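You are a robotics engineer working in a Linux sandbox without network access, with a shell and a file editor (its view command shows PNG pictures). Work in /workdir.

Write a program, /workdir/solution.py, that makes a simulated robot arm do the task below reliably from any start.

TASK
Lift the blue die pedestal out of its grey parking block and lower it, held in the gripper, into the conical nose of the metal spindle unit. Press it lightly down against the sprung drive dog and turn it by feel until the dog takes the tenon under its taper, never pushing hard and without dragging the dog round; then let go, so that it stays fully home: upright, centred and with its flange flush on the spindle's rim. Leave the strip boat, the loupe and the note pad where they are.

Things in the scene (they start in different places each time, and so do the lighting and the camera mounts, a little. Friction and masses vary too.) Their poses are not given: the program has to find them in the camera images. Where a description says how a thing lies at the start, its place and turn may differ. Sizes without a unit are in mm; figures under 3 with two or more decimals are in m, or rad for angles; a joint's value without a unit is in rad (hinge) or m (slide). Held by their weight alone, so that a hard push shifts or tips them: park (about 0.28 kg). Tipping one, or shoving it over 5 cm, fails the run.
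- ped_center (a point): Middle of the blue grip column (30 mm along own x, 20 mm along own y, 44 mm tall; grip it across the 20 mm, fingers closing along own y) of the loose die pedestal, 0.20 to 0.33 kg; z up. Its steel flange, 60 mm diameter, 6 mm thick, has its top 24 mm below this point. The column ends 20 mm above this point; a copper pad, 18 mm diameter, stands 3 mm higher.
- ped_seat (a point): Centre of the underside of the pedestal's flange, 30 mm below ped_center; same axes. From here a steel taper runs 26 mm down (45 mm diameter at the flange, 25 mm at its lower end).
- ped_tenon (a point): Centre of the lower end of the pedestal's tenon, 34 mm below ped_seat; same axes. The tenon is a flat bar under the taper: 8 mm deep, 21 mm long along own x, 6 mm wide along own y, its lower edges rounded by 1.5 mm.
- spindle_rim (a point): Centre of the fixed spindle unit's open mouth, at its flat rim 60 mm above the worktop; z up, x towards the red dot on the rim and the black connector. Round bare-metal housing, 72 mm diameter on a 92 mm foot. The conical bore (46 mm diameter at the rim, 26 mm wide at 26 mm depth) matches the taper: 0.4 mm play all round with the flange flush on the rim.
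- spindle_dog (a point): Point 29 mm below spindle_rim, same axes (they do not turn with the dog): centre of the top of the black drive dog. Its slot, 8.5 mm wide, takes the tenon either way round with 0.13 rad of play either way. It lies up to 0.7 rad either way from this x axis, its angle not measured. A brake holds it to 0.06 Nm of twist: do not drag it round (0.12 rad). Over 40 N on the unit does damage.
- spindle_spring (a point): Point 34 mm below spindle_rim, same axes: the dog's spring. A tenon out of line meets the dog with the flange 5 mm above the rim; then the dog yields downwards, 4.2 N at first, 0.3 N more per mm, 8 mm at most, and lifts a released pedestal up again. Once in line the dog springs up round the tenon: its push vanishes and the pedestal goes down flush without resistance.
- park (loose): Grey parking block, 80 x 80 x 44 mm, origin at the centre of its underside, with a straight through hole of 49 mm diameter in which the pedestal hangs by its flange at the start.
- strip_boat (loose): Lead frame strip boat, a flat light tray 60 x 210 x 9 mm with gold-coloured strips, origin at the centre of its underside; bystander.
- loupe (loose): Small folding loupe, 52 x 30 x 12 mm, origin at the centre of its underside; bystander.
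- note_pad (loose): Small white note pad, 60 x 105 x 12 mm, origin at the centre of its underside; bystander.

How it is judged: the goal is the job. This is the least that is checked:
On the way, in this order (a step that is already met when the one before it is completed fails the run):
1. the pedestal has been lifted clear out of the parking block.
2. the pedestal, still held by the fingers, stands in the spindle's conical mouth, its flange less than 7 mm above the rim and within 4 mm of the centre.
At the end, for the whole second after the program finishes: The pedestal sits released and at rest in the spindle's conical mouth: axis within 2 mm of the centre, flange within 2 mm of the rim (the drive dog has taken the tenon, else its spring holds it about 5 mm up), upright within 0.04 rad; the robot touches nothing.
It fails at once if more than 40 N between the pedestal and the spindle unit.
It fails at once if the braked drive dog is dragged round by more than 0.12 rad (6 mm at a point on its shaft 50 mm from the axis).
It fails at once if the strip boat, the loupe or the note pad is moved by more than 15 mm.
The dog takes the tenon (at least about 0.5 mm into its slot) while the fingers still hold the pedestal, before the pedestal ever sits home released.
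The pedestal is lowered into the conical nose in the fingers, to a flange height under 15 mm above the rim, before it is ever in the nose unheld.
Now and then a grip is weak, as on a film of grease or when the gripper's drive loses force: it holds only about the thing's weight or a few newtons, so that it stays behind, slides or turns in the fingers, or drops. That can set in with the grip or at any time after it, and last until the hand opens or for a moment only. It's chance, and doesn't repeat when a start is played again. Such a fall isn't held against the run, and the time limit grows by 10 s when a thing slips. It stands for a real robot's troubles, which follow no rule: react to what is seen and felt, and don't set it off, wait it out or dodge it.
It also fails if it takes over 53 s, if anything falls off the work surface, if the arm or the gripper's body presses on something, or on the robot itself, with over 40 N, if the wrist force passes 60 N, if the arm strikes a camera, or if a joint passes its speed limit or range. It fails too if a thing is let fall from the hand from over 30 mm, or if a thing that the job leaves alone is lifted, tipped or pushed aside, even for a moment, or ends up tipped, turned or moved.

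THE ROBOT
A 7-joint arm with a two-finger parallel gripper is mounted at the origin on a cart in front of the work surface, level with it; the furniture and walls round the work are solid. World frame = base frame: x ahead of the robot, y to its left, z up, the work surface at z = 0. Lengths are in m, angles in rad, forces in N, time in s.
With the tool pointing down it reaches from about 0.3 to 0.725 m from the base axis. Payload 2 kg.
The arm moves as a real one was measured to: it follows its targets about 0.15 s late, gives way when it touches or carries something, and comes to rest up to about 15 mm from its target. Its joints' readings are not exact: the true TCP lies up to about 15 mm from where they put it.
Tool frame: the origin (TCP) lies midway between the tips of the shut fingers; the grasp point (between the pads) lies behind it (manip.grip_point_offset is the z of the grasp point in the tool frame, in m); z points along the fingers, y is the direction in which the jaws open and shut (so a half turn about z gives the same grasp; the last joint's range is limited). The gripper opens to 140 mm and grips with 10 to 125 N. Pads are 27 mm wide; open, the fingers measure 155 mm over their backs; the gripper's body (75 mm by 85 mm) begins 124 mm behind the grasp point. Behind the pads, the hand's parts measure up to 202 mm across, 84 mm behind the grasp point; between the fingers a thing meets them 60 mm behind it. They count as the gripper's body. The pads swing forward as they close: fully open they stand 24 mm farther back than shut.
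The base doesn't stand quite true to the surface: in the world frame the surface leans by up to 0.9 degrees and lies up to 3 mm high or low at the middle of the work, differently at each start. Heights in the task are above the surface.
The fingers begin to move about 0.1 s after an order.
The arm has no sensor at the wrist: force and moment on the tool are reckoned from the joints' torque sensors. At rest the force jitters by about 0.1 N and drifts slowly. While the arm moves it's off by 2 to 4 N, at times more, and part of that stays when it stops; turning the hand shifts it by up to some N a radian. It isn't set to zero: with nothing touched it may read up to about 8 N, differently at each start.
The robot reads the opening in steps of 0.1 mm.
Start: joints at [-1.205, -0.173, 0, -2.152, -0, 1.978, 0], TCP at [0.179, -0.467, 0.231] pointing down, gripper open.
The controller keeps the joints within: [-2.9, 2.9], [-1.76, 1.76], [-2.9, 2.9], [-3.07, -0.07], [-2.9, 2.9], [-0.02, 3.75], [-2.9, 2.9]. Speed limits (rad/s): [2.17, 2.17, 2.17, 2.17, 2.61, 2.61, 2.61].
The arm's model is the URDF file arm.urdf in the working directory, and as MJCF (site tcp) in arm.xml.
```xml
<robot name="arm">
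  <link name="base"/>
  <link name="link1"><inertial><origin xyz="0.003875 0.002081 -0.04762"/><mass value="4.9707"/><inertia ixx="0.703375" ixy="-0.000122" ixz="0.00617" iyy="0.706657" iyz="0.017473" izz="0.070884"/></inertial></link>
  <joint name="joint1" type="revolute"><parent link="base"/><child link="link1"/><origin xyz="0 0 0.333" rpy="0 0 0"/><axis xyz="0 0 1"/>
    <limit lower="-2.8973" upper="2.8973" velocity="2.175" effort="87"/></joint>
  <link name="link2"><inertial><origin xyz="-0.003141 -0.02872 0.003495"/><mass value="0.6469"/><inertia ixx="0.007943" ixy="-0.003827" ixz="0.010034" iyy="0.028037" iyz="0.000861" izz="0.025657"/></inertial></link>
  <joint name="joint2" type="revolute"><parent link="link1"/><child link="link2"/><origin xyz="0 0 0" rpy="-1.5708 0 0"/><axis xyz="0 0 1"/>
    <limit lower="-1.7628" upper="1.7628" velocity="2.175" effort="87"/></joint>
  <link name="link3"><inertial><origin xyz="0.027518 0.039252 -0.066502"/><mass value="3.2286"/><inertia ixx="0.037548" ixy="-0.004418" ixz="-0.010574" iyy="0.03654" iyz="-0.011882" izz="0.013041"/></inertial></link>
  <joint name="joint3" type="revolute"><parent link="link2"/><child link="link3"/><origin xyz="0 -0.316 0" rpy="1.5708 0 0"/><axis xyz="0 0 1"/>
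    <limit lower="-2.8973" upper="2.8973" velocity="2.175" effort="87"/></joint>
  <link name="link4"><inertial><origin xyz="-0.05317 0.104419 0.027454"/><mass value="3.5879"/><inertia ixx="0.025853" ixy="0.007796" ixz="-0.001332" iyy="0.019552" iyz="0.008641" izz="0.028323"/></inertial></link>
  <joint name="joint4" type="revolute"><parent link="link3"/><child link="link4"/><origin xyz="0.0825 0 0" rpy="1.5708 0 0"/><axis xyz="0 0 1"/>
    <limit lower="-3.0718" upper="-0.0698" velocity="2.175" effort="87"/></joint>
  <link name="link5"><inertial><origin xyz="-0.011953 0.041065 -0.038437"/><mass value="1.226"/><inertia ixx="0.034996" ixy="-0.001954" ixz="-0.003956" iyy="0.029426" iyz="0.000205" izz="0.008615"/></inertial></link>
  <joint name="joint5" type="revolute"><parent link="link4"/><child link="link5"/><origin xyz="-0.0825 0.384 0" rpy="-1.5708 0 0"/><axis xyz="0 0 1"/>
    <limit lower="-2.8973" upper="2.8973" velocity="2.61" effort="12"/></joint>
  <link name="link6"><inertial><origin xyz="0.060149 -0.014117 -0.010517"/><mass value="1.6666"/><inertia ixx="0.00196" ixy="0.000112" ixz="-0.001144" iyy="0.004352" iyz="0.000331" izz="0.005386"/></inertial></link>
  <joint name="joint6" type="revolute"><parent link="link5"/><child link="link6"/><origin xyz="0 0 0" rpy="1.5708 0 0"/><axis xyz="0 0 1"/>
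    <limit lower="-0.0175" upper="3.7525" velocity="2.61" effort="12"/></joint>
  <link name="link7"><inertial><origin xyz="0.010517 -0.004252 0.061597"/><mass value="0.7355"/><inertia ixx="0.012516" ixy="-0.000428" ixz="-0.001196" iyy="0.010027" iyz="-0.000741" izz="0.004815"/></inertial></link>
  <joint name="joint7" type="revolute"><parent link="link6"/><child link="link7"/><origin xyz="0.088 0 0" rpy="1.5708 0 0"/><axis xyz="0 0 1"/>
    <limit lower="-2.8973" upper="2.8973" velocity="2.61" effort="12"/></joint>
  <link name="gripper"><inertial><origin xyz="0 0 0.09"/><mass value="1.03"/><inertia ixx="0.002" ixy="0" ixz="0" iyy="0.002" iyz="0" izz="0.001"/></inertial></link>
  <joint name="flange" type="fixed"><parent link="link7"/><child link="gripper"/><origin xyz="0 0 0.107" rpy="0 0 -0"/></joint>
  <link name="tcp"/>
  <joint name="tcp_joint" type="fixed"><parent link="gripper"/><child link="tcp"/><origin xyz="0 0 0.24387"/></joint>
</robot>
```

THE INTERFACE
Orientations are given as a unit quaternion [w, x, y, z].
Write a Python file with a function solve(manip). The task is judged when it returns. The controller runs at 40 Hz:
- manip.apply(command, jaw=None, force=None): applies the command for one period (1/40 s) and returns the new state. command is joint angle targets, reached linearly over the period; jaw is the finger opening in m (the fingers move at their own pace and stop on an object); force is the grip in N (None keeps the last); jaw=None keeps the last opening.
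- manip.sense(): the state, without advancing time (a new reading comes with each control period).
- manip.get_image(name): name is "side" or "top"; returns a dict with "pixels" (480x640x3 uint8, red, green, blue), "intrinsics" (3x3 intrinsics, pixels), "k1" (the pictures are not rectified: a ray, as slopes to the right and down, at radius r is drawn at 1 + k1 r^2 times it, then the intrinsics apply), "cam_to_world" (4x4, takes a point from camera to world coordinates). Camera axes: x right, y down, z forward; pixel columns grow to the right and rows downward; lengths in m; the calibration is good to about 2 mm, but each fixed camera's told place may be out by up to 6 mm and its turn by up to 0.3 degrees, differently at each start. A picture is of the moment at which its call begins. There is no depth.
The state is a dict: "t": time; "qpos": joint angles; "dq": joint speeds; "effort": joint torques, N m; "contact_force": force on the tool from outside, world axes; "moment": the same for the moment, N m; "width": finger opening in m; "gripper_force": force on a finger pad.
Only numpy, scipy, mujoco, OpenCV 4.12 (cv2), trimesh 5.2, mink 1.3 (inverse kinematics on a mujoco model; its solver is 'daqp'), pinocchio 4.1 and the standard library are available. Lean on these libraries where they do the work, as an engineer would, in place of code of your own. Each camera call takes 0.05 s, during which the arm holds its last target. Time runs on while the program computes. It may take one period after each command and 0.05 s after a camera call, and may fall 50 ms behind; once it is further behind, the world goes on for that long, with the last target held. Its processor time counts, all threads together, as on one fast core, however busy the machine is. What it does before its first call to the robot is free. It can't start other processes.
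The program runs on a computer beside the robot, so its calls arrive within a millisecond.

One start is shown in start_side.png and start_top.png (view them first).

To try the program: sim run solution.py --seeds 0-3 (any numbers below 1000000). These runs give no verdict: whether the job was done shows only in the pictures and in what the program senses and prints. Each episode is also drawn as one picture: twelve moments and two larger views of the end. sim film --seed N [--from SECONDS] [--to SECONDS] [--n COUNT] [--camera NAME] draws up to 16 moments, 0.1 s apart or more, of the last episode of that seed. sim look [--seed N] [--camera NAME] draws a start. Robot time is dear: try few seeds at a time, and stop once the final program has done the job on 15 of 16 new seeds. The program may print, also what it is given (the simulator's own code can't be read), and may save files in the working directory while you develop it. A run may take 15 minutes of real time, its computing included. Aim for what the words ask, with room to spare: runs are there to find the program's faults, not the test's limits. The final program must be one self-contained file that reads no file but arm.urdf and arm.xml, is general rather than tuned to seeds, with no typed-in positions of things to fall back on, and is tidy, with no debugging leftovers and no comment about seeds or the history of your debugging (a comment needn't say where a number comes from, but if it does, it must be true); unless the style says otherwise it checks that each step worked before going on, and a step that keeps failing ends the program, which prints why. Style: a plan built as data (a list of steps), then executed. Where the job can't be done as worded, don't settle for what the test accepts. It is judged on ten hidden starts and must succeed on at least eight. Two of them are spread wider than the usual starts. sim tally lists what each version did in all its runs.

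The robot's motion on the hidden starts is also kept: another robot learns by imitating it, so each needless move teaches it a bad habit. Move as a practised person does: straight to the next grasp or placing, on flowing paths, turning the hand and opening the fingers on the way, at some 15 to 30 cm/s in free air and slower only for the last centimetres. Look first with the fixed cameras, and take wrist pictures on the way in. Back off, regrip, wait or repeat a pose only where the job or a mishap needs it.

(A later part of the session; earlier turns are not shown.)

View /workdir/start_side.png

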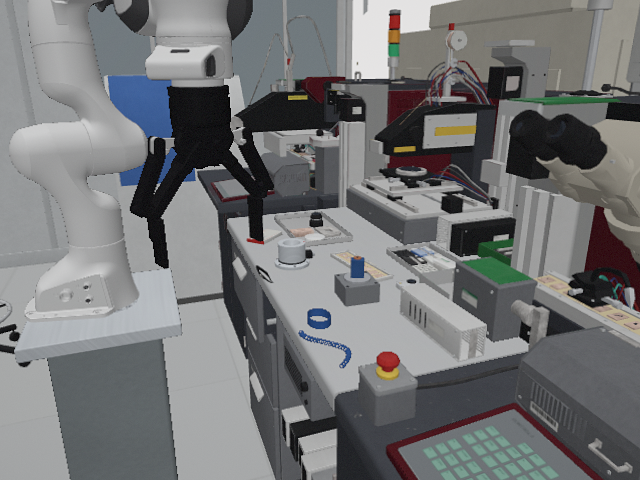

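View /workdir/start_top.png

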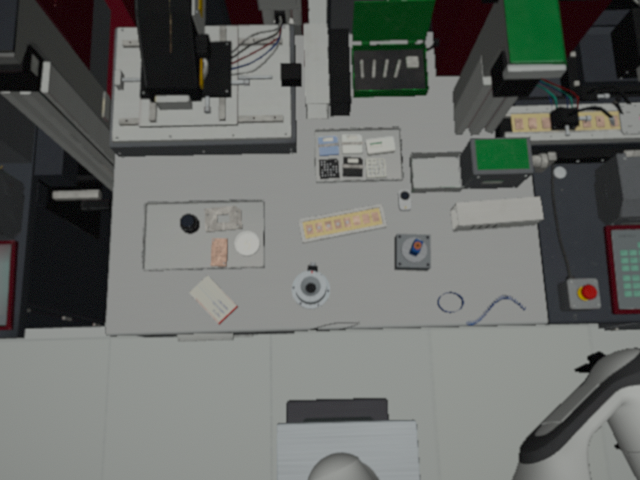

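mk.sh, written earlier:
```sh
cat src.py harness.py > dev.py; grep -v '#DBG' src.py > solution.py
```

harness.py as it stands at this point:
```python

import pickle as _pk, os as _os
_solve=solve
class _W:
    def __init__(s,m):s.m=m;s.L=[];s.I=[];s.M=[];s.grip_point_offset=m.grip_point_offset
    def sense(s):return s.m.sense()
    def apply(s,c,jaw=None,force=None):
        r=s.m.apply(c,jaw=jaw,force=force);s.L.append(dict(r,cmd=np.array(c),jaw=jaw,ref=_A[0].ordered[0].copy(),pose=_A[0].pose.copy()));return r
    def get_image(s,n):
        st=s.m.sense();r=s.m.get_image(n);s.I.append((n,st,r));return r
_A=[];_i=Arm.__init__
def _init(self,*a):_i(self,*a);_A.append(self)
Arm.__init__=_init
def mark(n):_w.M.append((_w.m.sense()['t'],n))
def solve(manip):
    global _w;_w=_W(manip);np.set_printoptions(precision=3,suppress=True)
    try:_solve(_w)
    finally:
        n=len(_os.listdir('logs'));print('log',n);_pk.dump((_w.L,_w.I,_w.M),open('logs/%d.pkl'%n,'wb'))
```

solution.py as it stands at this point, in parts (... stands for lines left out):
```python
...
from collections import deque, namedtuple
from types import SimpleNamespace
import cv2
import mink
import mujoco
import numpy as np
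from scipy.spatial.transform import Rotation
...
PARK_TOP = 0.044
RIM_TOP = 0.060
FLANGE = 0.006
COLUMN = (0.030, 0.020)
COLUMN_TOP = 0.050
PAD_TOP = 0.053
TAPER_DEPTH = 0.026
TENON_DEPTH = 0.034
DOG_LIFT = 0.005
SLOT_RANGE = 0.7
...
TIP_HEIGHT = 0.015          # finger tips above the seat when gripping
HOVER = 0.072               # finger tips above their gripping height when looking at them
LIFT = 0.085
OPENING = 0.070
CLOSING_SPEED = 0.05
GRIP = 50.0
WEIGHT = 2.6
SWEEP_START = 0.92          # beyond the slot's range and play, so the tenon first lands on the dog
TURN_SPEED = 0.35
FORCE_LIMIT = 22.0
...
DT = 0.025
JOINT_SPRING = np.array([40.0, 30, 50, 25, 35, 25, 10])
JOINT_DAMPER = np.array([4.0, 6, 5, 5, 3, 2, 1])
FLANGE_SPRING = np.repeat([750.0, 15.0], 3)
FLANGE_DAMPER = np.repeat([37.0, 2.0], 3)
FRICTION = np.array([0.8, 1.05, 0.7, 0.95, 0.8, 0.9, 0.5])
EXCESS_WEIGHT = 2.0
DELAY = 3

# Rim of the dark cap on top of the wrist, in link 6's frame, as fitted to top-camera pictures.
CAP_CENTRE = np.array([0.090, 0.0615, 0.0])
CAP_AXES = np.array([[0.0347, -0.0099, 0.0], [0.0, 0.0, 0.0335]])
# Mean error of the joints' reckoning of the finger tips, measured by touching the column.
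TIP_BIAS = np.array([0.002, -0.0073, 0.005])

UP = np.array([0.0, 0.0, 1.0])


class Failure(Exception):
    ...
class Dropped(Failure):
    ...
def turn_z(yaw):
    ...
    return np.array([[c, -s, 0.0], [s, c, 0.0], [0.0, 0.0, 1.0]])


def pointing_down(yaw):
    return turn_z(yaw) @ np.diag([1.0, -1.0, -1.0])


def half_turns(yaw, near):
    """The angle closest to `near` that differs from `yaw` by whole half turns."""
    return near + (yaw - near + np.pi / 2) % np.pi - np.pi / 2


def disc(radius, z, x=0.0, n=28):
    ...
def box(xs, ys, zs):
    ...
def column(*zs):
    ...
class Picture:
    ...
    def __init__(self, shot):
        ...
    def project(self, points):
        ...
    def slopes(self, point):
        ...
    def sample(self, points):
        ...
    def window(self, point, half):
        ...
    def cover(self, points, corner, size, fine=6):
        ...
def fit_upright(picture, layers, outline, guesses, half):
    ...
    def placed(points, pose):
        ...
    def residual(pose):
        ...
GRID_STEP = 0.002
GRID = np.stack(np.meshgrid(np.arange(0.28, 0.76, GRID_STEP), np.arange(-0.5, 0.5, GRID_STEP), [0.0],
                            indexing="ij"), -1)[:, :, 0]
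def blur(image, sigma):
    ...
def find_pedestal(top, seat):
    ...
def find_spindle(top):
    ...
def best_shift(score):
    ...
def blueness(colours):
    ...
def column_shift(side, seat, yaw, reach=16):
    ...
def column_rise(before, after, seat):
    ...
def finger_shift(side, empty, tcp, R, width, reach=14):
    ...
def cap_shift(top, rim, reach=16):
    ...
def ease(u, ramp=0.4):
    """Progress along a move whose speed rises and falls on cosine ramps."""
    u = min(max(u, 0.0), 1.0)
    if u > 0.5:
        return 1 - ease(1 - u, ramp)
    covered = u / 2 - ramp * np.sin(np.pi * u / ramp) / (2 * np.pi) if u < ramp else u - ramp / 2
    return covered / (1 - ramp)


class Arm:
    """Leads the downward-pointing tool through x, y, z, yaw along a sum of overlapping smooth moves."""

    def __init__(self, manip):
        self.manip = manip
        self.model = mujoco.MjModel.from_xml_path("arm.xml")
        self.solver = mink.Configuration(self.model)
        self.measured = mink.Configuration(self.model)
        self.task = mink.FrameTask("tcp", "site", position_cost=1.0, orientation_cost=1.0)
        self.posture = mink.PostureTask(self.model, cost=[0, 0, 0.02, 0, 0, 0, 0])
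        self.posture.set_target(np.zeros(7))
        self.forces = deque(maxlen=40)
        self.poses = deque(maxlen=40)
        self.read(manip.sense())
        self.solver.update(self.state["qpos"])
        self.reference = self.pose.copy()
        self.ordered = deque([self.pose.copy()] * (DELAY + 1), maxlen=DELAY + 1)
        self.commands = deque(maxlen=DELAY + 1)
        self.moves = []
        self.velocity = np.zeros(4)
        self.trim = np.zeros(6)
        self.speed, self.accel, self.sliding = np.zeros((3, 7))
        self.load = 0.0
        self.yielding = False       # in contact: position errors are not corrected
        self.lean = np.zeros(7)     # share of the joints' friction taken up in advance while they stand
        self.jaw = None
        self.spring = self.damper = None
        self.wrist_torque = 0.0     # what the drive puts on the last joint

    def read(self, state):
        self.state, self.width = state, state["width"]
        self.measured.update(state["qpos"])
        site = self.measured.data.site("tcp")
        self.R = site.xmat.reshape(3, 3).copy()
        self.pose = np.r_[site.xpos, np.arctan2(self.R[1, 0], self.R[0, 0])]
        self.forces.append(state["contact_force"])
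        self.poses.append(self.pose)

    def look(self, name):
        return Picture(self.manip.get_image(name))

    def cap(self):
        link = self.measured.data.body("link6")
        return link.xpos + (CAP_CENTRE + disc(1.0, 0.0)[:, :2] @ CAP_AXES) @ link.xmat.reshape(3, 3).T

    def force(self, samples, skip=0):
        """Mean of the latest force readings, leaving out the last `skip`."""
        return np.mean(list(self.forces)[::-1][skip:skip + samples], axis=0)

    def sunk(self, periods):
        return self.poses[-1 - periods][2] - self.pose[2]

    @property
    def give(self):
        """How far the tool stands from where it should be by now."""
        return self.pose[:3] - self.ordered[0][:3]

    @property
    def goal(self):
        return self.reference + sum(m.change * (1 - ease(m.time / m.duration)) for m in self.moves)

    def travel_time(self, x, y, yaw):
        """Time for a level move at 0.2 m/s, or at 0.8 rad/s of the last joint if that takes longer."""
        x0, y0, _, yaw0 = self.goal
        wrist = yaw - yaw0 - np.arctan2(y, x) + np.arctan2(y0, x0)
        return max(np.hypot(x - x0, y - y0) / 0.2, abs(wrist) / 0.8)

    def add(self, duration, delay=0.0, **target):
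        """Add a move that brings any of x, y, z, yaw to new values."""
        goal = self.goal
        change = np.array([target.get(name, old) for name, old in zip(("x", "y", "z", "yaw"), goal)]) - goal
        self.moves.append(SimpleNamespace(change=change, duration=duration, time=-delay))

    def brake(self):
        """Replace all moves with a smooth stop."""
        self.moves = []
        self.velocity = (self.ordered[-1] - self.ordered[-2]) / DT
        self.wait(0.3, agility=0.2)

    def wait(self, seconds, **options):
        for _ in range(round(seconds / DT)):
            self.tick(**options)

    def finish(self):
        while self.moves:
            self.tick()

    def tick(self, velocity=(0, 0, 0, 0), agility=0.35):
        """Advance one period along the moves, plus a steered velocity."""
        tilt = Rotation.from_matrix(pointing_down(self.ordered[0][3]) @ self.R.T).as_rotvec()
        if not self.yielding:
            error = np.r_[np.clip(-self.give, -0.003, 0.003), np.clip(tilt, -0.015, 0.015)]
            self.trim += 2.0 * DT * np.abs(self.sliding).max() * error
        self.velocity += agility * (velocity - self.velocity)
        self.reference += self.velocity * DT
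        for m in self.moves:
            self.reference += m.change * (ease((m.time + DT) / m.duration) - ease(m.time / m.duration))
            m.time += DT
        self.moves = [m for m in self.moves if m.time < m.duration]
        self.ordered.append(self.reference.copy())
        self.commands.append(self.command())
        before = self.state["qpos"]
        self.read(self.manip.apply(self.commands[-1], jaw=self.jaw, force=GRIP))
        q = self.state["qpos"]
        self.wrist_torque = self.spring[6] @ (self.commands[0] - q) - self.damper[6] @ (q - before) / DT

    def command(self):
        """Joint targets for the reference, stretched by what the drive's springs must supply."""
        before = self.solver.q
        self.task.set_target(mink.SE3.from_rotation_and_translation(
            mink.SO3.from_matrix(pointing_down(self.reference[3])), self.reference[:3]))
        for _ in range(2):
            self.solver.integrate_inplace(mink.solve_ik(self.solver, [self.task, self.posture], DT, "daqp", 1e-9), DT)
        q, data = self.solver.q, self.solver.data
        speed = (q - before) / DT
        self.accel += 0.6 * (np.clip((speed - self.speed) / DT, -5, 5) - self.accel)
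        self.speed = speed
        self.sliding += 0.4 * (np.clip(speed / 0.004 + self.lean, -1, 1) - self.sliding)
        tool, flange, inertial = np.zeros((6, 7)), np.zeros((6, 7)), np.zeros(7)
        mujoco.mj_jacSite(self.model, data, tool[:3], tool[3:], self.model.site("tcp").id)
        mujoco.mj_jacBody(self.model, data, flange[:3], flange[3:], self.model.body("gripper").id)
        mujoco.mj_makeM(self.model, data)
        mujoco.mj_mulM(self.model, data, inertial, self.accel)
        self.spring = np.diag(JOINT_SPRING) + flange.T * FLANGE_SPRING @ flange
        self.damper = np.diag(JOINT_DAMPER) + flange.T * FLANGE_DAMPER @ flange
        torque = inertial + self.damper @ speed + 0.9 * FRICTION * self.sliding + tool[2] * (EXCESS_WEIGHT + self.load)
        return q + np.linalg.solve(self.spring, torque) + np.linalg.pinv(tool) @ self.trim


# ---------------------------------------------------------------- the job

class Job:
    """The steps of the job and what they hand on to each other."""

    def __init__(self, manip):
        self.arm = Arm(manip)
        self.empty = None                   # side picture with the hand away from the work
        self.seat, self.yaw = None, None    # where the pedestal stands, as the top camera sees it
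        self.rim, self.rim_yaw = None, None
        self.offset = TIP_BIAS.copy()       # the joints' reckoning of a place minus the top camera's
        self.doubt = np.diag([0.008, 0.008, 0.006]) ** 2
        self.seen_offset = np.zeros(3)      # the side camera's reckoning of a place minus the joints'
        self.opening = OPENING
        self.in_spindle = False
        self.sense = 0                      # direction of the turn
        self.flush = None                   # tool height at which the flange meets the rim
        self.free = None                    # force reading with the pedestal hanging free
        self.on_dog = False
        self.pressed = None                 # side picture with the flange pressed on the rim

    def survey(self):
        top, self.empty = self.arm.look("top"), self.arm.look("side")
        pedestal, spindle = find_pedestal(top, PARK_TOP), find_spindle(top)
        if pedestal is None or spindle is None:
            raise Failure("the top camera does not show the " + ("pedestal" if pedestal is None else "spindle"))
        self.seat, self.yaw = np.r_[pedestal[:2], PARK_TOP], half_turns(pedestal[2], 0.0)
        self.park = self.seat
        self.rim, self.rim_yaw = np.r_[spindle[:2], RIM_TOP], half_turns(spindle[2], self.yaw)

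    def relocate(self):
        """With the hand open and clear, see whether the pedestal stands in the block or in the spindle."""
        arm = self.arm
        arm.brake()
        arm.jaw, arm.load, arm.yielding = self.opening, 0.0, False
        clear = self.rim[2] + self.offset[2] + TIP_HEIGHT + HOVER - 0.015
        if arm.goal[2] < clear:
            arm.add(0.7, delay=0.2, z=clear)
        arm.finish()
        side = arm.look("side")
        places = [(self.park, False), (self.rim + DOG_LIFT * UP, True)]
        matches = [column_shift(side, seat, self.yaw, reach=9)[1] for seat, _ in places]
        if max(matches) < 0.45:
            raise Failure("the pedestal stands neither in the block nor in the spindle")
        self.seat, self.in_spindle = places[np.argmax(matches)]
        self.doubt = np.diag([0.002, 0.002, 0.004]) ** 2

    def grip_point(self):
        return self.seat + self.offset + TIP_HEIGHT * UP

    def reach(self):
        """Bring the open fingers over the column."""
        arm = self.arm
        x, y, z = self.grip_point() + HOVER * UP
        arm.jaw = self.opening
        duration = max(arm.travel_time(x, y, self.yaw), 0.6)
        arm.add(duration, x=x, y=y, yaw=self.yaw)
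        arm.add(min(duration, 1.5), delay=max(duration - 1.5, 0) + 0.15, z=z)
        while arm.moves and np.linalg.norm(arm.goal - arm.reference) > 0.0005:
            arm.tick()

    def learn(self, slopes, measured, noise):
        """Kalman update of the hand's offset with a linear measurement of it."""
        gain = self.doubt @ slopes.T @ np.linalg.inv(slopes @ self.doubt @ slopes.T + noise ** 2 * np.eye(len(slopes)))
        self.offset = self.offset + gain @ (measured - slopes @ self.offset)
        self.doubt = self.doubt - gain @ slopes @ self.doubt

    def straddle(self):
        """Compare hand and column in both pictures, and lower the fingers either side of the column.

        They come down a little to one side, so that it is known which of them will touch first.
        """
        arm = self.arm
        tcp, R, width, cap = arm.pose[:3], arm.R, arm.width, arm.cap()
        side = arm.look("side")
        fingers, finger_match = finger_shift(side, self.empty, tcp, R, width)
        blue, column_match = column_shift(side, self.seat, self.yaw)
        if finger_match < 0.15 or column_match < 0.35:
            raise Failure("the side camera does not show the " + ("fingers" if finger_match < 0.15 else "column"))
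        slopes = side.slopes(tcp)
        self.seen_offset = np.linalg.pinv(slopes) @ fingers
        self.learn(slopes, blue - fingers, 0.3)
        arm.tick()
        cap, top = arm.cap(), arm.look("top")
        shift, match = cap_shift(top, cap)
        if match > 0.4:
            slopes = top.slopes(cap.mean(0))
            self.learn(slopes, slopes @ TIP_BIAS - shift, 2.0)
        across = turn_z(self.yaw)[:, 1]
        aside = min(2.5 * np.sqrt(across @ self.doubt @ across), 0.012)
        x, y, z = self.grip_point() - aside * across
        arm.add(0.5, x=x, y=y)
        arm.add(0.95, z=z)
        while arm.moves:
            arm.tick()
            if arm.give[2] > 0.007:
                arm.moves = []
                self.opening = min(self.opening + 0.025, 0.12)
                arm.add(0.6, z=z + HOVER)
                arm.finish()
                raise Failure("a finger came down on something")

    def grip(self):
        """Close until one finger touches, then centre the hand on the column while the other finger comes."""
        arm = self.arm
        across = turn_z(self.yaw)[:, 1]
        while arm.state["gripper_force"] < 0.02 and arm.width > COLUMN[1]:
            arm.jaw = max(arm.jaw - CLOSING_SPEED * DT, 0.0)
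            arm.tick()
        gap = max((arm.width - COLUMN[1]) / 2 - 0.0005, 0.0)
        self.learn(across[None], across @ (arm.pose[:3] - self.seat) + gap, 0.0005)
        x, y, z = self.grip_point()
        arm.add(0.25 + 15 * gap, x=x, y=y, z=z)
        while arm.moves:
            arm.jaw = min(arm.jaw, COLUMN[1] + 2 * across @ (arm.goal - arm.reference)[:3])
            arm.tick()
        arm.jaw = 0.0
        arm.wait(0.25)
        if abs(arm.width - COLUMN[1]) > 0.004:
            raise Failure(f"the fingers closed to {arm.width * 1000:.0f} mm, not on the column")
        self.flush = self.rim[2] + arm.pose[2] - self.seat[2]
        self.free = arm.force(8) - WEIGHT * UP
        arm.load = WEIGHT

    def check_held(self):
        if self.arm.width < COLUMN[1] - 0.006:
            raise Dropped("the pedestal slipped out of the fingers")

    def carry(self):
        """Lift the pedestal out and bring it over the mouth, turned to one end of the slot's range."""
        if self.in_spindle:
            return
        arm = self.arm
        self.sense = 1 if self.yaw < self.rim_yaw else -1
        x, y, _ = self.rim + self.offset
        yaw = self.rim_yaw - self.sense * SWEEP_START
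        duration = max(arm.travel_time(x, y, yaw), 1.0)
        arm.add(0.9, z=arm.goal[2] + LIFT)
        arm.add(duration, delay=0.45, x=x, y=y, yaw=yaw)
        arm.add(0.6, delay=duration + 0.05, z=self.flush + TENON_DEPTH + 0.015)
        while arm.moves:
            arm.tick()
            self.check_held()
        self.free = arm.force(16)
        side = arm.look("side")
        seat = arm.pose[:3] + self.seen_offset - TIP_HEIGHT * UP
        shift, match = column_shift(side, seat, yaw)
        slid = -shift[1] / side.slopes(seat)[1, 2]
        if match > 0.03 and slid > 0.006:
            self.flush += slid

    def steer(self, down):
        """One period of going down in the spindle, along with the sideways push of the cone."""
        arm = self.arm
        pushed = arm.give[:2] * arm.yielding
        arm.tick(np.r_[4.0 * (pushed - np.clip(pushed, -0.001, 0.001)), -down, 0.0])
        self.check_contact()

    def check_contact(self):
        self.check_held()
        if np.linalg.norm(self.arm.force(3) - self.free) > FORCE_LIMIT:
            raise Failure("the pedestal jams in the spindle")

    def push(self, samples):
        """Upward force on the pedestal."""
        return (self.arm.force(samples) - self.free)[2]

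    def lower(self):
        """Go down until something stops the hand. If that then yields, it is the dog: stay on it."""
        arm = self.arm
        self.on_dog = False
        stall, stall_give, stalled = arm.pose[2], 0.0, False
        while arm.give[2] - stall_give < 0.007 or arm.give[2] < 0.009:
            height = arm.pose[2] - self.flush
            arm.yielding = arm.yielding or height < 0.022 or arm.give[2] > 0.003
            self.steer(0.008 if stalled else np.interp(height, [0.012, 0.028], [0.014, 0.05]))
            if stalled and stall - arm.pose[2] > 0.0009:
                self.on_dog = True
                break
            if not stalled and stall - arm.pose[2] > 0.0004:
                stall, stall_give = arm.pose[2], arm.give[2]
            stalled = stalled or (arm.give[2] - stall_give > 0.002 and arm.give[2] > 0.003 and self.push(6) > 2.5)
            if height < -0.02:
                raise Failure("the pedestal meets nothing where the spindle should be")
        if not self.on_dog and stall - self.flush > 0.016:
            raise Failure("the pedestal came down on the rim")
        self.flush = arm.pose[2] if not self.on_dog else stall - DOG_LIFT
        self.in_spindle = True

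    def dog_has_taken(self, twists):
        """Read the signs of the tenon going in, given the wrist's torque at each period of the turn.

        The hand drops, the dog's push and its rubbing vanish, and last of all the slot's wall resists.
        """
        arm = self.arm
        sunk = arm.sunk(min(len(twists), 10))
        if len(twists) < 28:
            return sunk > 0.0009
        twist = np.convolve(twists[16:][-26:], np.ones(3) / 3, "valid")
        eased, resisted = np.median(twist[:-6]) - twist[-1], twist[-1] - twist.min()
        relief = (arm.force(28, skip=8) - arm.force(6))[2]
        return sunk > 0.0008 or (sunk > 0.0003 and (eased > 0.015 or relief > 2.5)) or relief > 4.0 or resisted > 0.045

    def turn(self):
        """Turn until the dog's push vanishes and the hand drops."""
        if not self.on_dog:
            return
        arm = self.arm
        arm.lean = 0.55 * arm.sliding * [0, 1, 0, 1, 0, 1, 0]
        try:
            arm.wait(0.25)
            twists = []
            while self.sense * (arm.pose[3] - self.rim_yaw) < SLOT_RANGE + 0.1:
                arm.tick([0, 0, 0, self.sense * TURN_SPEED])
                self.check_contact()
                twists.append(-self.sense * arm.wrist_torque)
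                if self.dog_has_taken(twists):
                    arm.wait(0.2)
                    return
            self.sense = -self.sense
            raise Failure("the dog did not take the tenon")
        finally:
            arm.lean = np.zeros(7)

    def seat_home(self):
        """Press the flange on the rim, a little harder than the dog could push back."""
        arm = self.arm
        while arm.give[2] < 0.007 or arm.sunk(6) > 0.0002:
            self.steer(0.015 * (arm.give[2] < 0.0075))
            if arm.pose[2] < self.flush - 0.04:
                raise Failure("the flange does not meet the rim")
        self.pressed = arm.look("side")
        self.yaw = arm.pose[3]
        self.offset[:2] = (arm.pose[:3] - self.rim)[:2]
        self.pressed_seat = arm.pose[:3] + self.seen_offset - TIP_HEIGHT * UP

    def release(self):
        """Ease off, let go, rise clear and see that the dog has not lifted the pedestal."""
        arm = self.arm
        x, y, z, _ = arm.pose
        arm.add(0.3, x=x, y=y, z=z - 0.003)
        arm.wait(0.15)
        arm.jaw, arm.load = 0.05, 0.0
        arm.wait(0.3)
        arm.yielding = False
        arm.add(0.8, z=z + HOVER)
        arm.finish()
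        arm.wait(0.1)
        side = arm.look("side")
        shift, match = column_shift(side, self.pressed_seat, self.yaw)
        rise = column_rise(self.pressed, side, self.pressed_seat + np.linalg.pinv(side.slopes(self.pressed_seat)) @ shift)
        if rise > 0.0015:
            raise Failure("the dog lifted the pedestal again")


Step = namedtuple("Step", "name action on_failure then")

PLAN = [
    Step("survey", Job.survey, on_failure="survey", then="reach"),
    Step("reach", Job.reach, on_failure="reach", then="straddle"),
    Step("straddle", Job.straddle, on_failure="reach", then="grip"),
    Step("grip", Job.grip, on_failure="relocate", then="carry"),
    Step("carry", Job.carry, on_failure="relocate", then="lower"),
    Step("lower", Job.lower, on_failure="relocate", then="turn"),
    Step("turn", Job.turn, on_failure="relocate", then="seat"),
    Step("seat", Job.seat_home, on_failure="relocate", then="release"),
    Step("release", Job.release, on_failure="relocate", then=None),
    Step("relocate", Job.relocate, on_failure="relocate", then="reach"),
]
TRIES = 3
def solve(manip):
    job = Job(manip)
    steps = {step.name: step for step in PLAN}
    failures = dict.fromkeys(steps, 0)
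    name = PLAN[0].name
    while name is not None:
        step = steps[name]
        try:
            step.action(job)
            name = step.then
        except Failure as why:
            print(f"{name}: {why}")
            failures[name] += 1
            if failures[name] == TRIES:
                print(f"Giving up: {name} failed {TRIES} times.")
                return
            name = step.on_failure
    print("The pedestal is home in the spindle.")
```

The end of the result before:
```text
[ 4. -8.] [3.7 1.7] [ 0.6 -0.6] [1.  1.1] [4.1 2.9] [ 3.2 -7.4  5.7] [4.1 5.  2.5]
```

```bash
cd /workdir; python3 - <<'E'
exec(open('ed.py').read())
between("# Mean error of the joints'","UP = np",'''# Mean error of the joints' reckoning of the finger tips (outwards, leftwards, up), measured by touch.
TIP_BIAS = np.array([0.0035, -0.0077, 0.0055])

''')
rep("def half_turns",'''def tip_bias(place):
    return turn_z(np.arctan2(place[1], place[0])) @ TIP_BIAS


def half_turns''')
rep("self.offset = TIP_BIAS.copy()       # the joints' reckoning of a place minus the top camera's","self.offset = np.zeros(3)           # the joints' reckoning of a place minus the top camera's, bias apart")
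between("    def grip_point(self):","    def reach",'''    def grip_point(self, seat):
        """Where the joints put the tool when it holds the pedestal with its seat at this place."""
        return seat + tip_bias(seat) + self.offset + TIP_HEIGHT * UP

''')
rep("self.grip_point()","self.grip_point(self.seat)")
rep("self.learn(slopes, blue - fingers, 0.3)","self.learn(slopes, blue - fingers - slopes @ tip_bias(self.seat), 0.3)")
rep("            slopes = top.slopes(cap.mean(0))\n            self.learn(slopes, slopes @ TIP_BIAS - shift, 2.0)","            self.learn(top.slopes(cap.mean(0)), -shift, 2.0)")
rep("        tcp, R, width, cap = arm.pose[:3], arm.R, arm.width, arm.cap()\n        side = ","        tcp, side = arm.pose[:3], ")
rep("self.empty, tcp, R, width)\n        blue","self.empty, tcp, arm.R, arm.width)\n        blue")
rep("across @ (arm.pose[:3] - self.seat) + gap, 0.0005","across @ (arm.pose[:3] - self.seat - tip_bias(self.seat)) + gap, 0.0005")
rep("(arm.pose[:3] - self.seat - self.offset) + gap","(arm.pose[:3] - self.grip_point(self.seat)) + gap")
rep("x, y, _ = self.rim + self.offset","x, y, _ = self.grip_point(self.rim)")
rep("(arm.pose[:3]-self.rim-self.offset)[:2]","(arm.pose[:3]-self.grip_point(self.rim))[:2]")
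rep("self.offset[:2] = (arm.pose[:3] - self.rim)[:2]","self.offset[:2] += (arm.pose[:3] - self.grip_point(self.rim))[:2]")
rep("self.rim[2] + self.offset[2] + TIP_HEIGHT + HOVER - 0.015","self.grip_point(self.park)[2] + HOVER")
rep(" and arm.give[2] > 0.003 and self.push(6) > 2.5)"," and arm.give[2] > 0.0032)")
between("    def push(self","    def lower","")
rep("self.push(4))","(arm.force(4)-self.free)[2])")
between("        places = [(self.park","        self.doubt = np.diag([0.002",'''        places = [(self.park, self.yaw, False), (self.rim + DOG_LIFT * UP, arm.pose[3], True)]
        matches = [column_shift(side, seat, yaw, reach=9)[1] for seat, yaw, _ in places]
        print('relocate', matches) #DBG
        if max(matches) < 0.45:
            raise Failure("the pedestal stands neither in the block nor in the spindle")
        self.seat, self.yaw, self.in_spindle = places[np.argmax(matches)]
''')
rep("    def dog_has_taken",'''    def re_aim(self):
        """Lift off the rim and shift along the side camera's line of sight, where the aim is least sure."""
        arm = self.arm
        arm.brake()
        sight = (self.rim - self.empty.eye)[:2]
        self.aim = -0.009 if self.aim > 0 else 0.009
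        x, y = self.grip_point(self.rim)[:2] + self.aim * sight / np.linalg.norm(sight)
        arm.add(0.6, z=max(arm.pose[2], self.flush + TENON_DEPTH) + 0.012)
        arm.add(0.5, delay=0.4, x=x, y=y)
        arm.finish()
        arm.yielding = False

    def dog_has_taken''')
rep("        self.sense = 0 ","        self.aim = 0.0                      # shift of the aim after a landing on the rim\n        self.sense = 0 ")
rep('''Job.lower, on_failure="relocate"''','''Job.lower, on_failure="re-aim"''')
rep('''    Step("relocate"''','''    Step("re-aim", Job.re_aim, on_failure="relocate", then="lower"),\n    Step("relocate"''')
rep("            name = step.on_failure",'''            name = "relocate" if isinstance(why, Dropped) else step.on_failure''')
save()
h=open('harness.py').read()
h=h.replace("        r=s.m.apply(c,jaw=jaw,force=force);","""        if INJ and not getattr(s,'done',0):
            t0=[a for a,b in s.M if b==INJ[0]]
            if t0 and s.m.sense()['t']>t0[0]+INJ[1]:
                s.k=getattr(s,'k',0)+1;jaw=INJ[3];s.done=s.k>=INJ[2]
        r=s.m.apply(c,jaw=jaw,force=force);""").replace("_solve=solve","_solve=solve\nINJ=None\n")
open('harness.py','w').write(h)
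E
sh mk.sh
cat > inj.sh <<'E'
sed "s/^INJ=None/INJ=$1/" dev.py > dev_inj.py; sim run dev_inj.py --seeds $2 | grep -vE '^ +(cap|grip \[|printed|hold|straddle \[|after)' | sed -E 's/([0-9]\.[0-9]{2})[0-9]+/\1/g; s/\(forces smoothed.*limit\)//' | tr -s ' '
E
sh inj.sh "('carry',1.1,10,.03)" 112-117
```

```text
seed 112: ran (16.95 s)
 peaks : {'wrist_N': 6.03, 'joint_speed': 0.49}
 touch 4.63 surprise -1.94
 carry: the pedestal slipped out of the fingers
 relocate [np.float32(-0.98), np.float32(0.66)]
 touch 0.30 surprise -2.37
 lower True 5.00 0.0 [1.29 0.92 6.29] [1.55 0.98] [0.07 1.26 4.56]
 drop -1 0.57 2.99 [ 0.52 15.03 0. 0.76] before [ 0.21 0. 14.49 0.50] orbit [ 0.49 -0.73] [1.85 0.18 6.19]
 seat 1.40 [ 1.29 -2.14 8.91]
 rise -0.45 [-2.45 -0.81] 0.70
 The pedestal is home in the spindle.
 log 49
seed 113: ran (19.6 s)
 peaks : {'wrist_N': 8.04, 'joint_speed': 0.35}
 touch 5.28 surprise -2.38
 carry: the pedestal slipped out of the fingers
 relocate [np.float32(0.73), np.float32(-0.77)]
 touch 6.52 surprise 1.73
 held [ 3.41 -1.42] 0.26 -3.18
 lower True 2.72 0.10 [0.33 0.16 4.24] [0.33 0.16] [0.13 0.25 5.41]
 drop 1 -0.68 2.13 [ 1.03 -23.20 39.44 1.49] before [0. 0. 0. 0.] orbit [-0.85 -0.48] [-0.57 -0.34 3.43]
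 seat 0.09 [-0.85 -0.20 7.05]
 rise 0.19 [ 3.33 -1.13 ] 0.67
 The pedestal is home in the spindle.
 log 51
seed 114: ran (8.35 s)
 peaks : {'wrist_N': 5.62, 'joint_speed': 0.52}
 touch 3.38 surprise -1.19
 carry: the pedestal slipped out of the fingers
 relocate [np.float32(-0.01), np.float32(-0.91)]
 relocate: the pedestal stands neither in the block nor in the spindle
 relocate [np.float32(-0.01), np.float32(-0.71)]
 relocate: the pedestal stands neither in the block nor in the spindle
 relocate [np.float32(-0.01), np.float32(-0.72)]
 relocate: the pedestal stands neither in the block nor in the spindle
 Giving up: relocate failed 3 times.
 log 46
seed 115: ran (14.62 s)
 peaks : {'wrist_N': 11.31, 'joint_speed': 0.53}
 touch 7.11 surprise 0.93
 carry: the pedestal slipped out of the fingers
 relocate [np.float32(-0.63), np.float32(0.62)]
 touch 7.77 surprise 4.64
 lower False 5.00 0.0 [-1.03 -0.95 9.15] [-2.78 -0.95] [-0.68 0.79 8.63]
 seat 0.0 [-0.68 0.79 8.63]
 rise -1.49 [0.69 0.39] 0.63
 The pedestal is home in the spindle.
 log 47
seed 116: ran (9.05 s)
 peaks : {'wrist_N': 4.02, 'joint_speed': 0.53}
 touch 5.28 surprise -1.43
 carry: the pedestal slipped out of the fingers
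 relocate [np.float32(-0.68), np.float32(-0.58)]
 relocate: the pedestal stands neither in the block nor in the spindle
 relocate [np.float32(-0.68), np.float32(-0.56)]
 relocate: the pedestal stands neither in the block nor in the spindle
 relocate [np.float32(-0.67), np.float32(-0.54)]
 relocate: the pedestal stands neither in the block nor in the spindle
 Giving up: relocate failed 3 times.
 log 48
seed 117: ran (8.82 s)
 peaks : {'wrist_N': 4.51, 'joint_speed': 0.53}
 touch 7.11 surprise 0.20
 carry: the pedestal slipped out of the fingers
 relocate [np.float32(-0.26), np.float32(-0.66)]
 relocate: the pedestal stands neither in the block nor in the spindle
 relocate [np.float32(-0.24), np.float32(-0.71)]
 relocate: the pedestal stands neither in the block nor in the spindle
 relocate [np.float32(-0.22), np.float32(-0.71)]
 relocate: the pedestal stands neither in the block nor in the spindle
 Giving up: relocate failed 3 times.
 log 50
seed 112 drawn, picture: /workdir/pics/film_77_112.png
seed 113 drawn, picture: /workdir/pics/film_77_113.png
seed 114 drawn, picture: /workdir/pics/film_77_114.png
seed 115 drawn, picture: /workdir/pics/film_77_115.png
seed 116 drawn, picture: /workdir/pics/film_77_116.png
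seed 117 drawn, picture: /workdir/pics/film_77_117.png
6 run
```

```bash
cd /workdir; python3 - <<'E'
import cv2,numpy as np,pickle
r=[]
for n in(46,48,50):
    L,I,_=pickle.load(open(f'logs/{n}.pkl','rb'));r.append(cv2.resize(I[-1][2]['pixels'][190:350,230:440],None,fx=3,fy=3,interpolation=cv2.INTER_CUBIC))
cv2.imwrite('pics/z.png',np.hstack(r)[...,::-1])
E
```

View /workdir/pics/z.png

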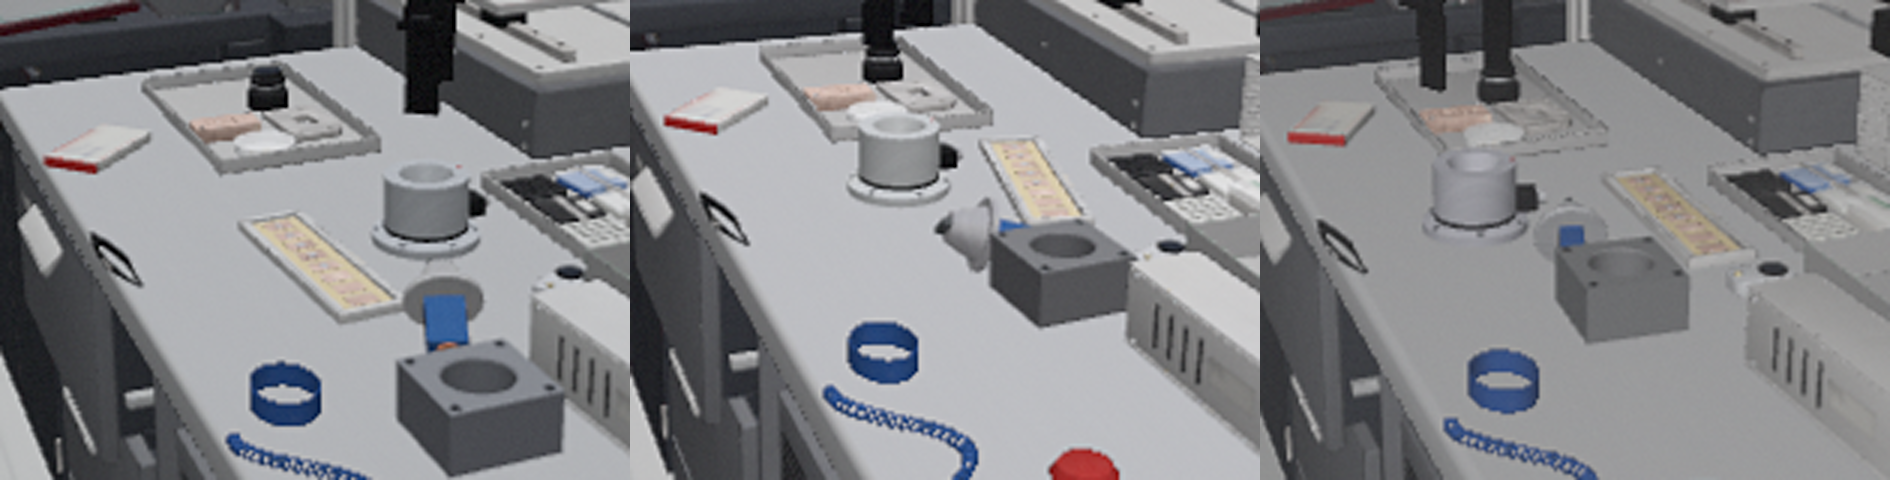

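```bash
cd /workdir; python3 - <<'E'
exec(open('ed.py').read())
between("    def learn(self","        across = turn_z(self.yaw)[:, 1]\n        aside",'''    def learn(self, slopes, measured, noise, gate=np.inf):
        """Kalman update of the hand's offset with a linear measurement; False if it is over `gate` sigmas out."""
        surprise = measured - slopes @ self.offset
        weight = np.linalg.inv(slopes @ self.doubt @ slopes.T + noise ** 2 * np.eye(len(slopes)))
        if surprise @ weight @ surprise > gate ** 2:
            return False
        gain = self.doubt @ slopes.T @ weight
        self.offset = self.offset + gain @ surprise
        self.doubt = self.doubt - gain @ slopes @ self.doubt
        return True

    def find_hand(self):
        """Learn the hand's offset from the wrist's cap in the top picture and the fingers in the side picture."""
        arm = self.arm
        cap, top = arm.cap(), arm.look("top")
        shift, match = cap_shift(top, cap)
        print('cap', shift, match) #DBG
        from_top = match > 0.4 and self.learn(top.slopes(cap.mean(0)), -shift, 2.0)
        arm.tick()
        side = arm.look("side")
        slopes = side.slopes(arm.pose[:3])
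        fingers, finger_match = finger_shift(side, self.empty, arm.pose[:3], arm.R, arm.width)
        blue, column_match = column_shift(side, self.seat, self.yaw)
        if column_match < 0.3:
            raise Failure("the side camera does not show the column")
        self.side_offset = np.linalg.pinv(slopes) @ blue
        from_side = finger_match > 0.25 and self.learn(slopes, blue - fingers - slopes @ tip_bias(self.seat), 0.3, 4.0)
        print('straddle', fingers, finger_match, blue, column_match, from_top, from_side) #DBG
        if not (from_top or from_side):
            raise Failure("neither camera shows the hand")

    def straddle(self):
        """Lower the fingers either side of the column, a little off centre so that a known one will touch first."""
        arm = self.arm
''')
rep("        print(self.offset*1e3, aside*1e3) #DBG\n","")
rep("self.seen_offset = np.zeros(3)      # the side camera's reckoning of a place minus the joints'","self.side_offset = np.zeros(3)      # the side camera's reckoning of a place minus the top camera's")
rep("        self.pressed_seat = arm.pose[:3] + self.seen_offset - TIP_HEIGHT * UP\n","")
rep("seat = arm.pose[:3] + self.seen_offset - TIP_HEIGHT * UP","seat = self.rim + self.side_offset + arm.pose[:3] - self.grip_point(self.rim)")
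between("        shift, match = column_shift(side, self.pressed_seat","        print('rise'",'''        seat = self.rim + self.side_offset
        shift, match = column_shift(side, seat, self.yaw)
        rise = column_rise(self.pressed, side, seat + np.linalg.pinv(side.slopes(seat)) @ shift)
''')
rep("column_shift(side, seat, yaw, reach=9)","column_shift(side, seat + self.side_offset, yaw, reach=7)")
rep("        print('grip', self",'''        if arm.state["gripper_force"] < GRIP / 4:
            raise Failure("the grip is weak")
        print('grip', self''')
rep('''on_failure="reach", then="straddle"),''','''on_failure="reach", then="find hand"),\n    Step("find hand", Job.find_hand, on_failure="find hand", then="straddle"),''')
rep("        self.seat, self.yaw = None, None ","        self.park = None\n        self.seat, self.yaw = None, None ")
save()
E
sh mk.sh; echo SLIDE; sh inj.sh "('carry',1.0,3,.0215)" 116-117; echo TURNSLIP; sh inj.sh "('turn',0.8,6,.0212)" 116-117; echo LOWERDROP; sh inj.sh "('lower',0.7,12,.024)" 116
echo RIM; sed -i 's/^        x, y, _ = self.grip_point(self.rim)$/        x, y, _ = self.grip_point(self.rim) + [0,.015,0]/' dev.py; sh inj.sh None 116; sh mk.sh
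```

```text
SLIDE
seed 116: ran (24.65 s)
 peaks : {'wrist_N': 5.96, 'joint_speed': 0.53}
 touch 5.28 surprise -1.42
 held [-1.26 8.66] 0.60 23.78
 lower True 7.42 0.75 [-0.71 -0.99 5.60] [-0.71 -1.49] [-1.1 -1.51 5.39 ]
 turn: the dog did not take the tenon
 relocate [np.float32(-0.78), np.float32(0.69)]
 touch 2.14 surprise 0.17
 lower True 5.00 0.0 [0.73 1.01 4.57] [0.73 1.18] [ 1.73 -1.88 3.08]
 drop -1 0.28 2.71 [ 0.01 -24.23 46.05 0.32 ] before [ 0.10 24.42 13.25 0.73] orbit [-0.03 -0.57] [0.63 0.42 4.29]
 seat -4.42 [2.66 2.21 5.46 ]
 rise -0.0 [-1.19 -1.06] 0.71
 The pedestal is home in the spindle.
 log 53
seed 117: ran (22.25 s)
 peaks : {'wrist_N': 14.64, 'joint_speed': 0.53}
 touch 7.11 surprise 0.20
 held [ 0.53 10.35] 0.60 27.66
 lower False 3.91 7.83 [ 0.76 0.49 14.83] [0.76 0.17] [-3.92 1.15 15.15 ]
 seat 0.0 [-3.92 1.15 15.15 ]
 rise 2.79 [-0.69 -2.77] 0.65
 release: the dog lifted the pedestal again
 relocate [np.float32(-0.69), np.float32(0.64)]
 touch 3.38 surprise 0.01
 lower True 5.00 0.0 [1.32 0.25 5.78] [1.38 0.25] [0.43 2.27 2.98]
 drop 1 0.39 2.79 [ 0.38 18.93 0. 1.57] before [ 0.03 4.03 10.17 1.76] orbit [-0.22 -0.82] [ 1.36 -0.58 5.56]
 seat 0.58 [2.61 5.54 4.81]
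 rise -0.02 [ 1.23 -0.39] 0.73
 The pedestal is home in the spindle.
 log 52
seed 116 drawn, picture: /workdir/pics/film_79_116.png
seed 117 drawn, picture: /workdir/pics/film_79_117.png
2 run
TURNSLIP
seed 116: ran (22.27 s)
 peaks : {'wrist_N': 7.37, 'joint_speed': 0.53}
 touch 5.28 surprise -1.42
 held [-0.59 -1.02] 0.26 -2.81
 lower True 4.38 0.39 [ 0.51 -0.38 4.57] [ 0.51 -0.38] [-0.94 -1.02 4.66]
 drop 1 -0.66 2.40 [0.82 2.71 3.07 0.63] before [0. 0. 0. 0.] orbit [-0.41 0.12] [ 0.10 -0.18 3.89]
 seat -2.15 [-1.40 -0.35 7.03 ]
 rise 3.52 [-1.10 -1.51] 0.70
 release: the dog lifted the pedestal again
 relocate [np.float32(-0.77), np.float32(0.70)]
 touch 0.24 surprise -2.66
 lower True 5.00 0.0 [ 0.14 -0.04 5.76 ] [ 0.14 -0.04] [-0.9 -0.48 6.35]
 drop 1 -0.01 3.59 [ 0.32 27.07 0. 0.06] before [0.04 5.59 4.93 1.91] orbit [-0.13 0.04] [0.10 0.04 6.25]
 seat 0.57 [-5.44 1.22 8.54]
 rise 0.10 [ 0.15 -0.80] 0.72
 The pedestal is home in the spindle.
 log 54
seed 117: ran (23.07 s)
 peaks : {'wrist_N': 9.32, 'joint_speed': 0.53}
 touch 7.11 surprise 0.20
 held [ 0.50 -0.39] 0.43 -1.04
 lower True 6.51 1.09 [1.15 0.73 5.53] [1.22 0.69] [-1.35 0.72 4.74 ]
 drop 1 -0.68 2.57 [0.81 9.59 0. 2.44] before [0. 0. 0. 0.] orbit [-0.66 0.00] [0.62 0.96 5.02]
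 seat -2.81 [-2.28 -1.63 10.83]
 rise 5.58 [ 0.59 -3.33] 0.62
 release: the dog lifted the pedestal again
 relocate [np.float32(-0.69), np.float32(0.60)]
 touch 0.89 surprise -3.20
 lower True 5.00 0.0 [-0.44 0.76 5.35] [-0.44 0.76] [-0.16 0.01 5.17]
 drop 1 0.35 2.39 [ 0.97 -3.03 34.64 2.44] before [0.02 7.43 7.39 1.44] orbit [ 0.72 -0.76] [0.72 0.02 4.74]
 seat 0.71 [0.75 3.88 9.06]
 rise -0.14 [-0.11 0.10] 0.73
 The pedestal is home in the spindle.
 log 55
seed 116 drawn, picture: /workdir/pics/film_81_116.png
seed 117 drawn, picture: /workdir/pics/film_81_117.png
2 run
LOWERDROP
seed 116: ran (21.55 s)
 peaks : {'wrist_N': 12.91, 'joint_speed': 0.53}
 touch 5.28 surprise -1.42
 held [-0.59 -1.02] 0.26 -2.81
 lower False 7.67 5.62 [ 0.75 -0.20 12.71] [ 0.95 -0.20] [-2.39 -2.92 12.99]
 seat 0.0 [-2.39 -2.92 12.99]
 rise 5.61 [ 0.05 -2.62] 0.75
 release: the dog lifted the pedestal again
 relocate [np.float32(-0.78), np.float32(0.75)]
 touch 0.0 surprise -2.74
 lower True 5.00 0.0 [0.00 0.82 5.74 ] [0.00 0.82 ] [ 0.86 -0.45 4.59]
 drop 1 -0.01 3.52 [ 0.33 27.33 0. 0.15] before [0.04 9.38 9.57 1.98] orbit [-0.15 -0.38] [-0.1 0.44 6.23]
 seat 0.53 [-1.64 0.39 8.28]
 rise -0.0 [-0.86 0.32] 0.71
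 The pedestal is home in the spindle.
 log 56
seed 116 drawn, picture: /workdir/pics/film_82_116.png
1 run
RIM
seed 116: ran (17.62 s)
 peaks : {'wrist_N': 11.92, 'joint_speed': 0.53}
 touch 5.28 surprise -1.42
 held [-0.64 -0.98 ] 0.27 -2.71
 lower False 25.08 5.01 [ 2.12 -2.57 12.30] [ 3.16 11.11] [-2.34 -3.42 12.17]
 lower: the pedestal came down on the rim
 lower True 4.46 0.58 [-0.54 -1.48 4.76 ] [2.14 1.04] [-2.50 -0.62 3.38 ]
 drop 1 0.02 2.67 [ 0.85 11.23 33.32 2.39] before [ 0.05 12.03 8.74 1.25] orbit [-0.51 -0.06] [-1.15 -1.45 4.36]
 seat 0.14 [-4.61 -0.11 10.66]
 rise -0.0 [-0.83 -0.36] 0.69
 The pedestal is home in the spindle.
 log 57
seed 116 drawn, picture: /workdir/pics/film_83_116.png
1 run
```

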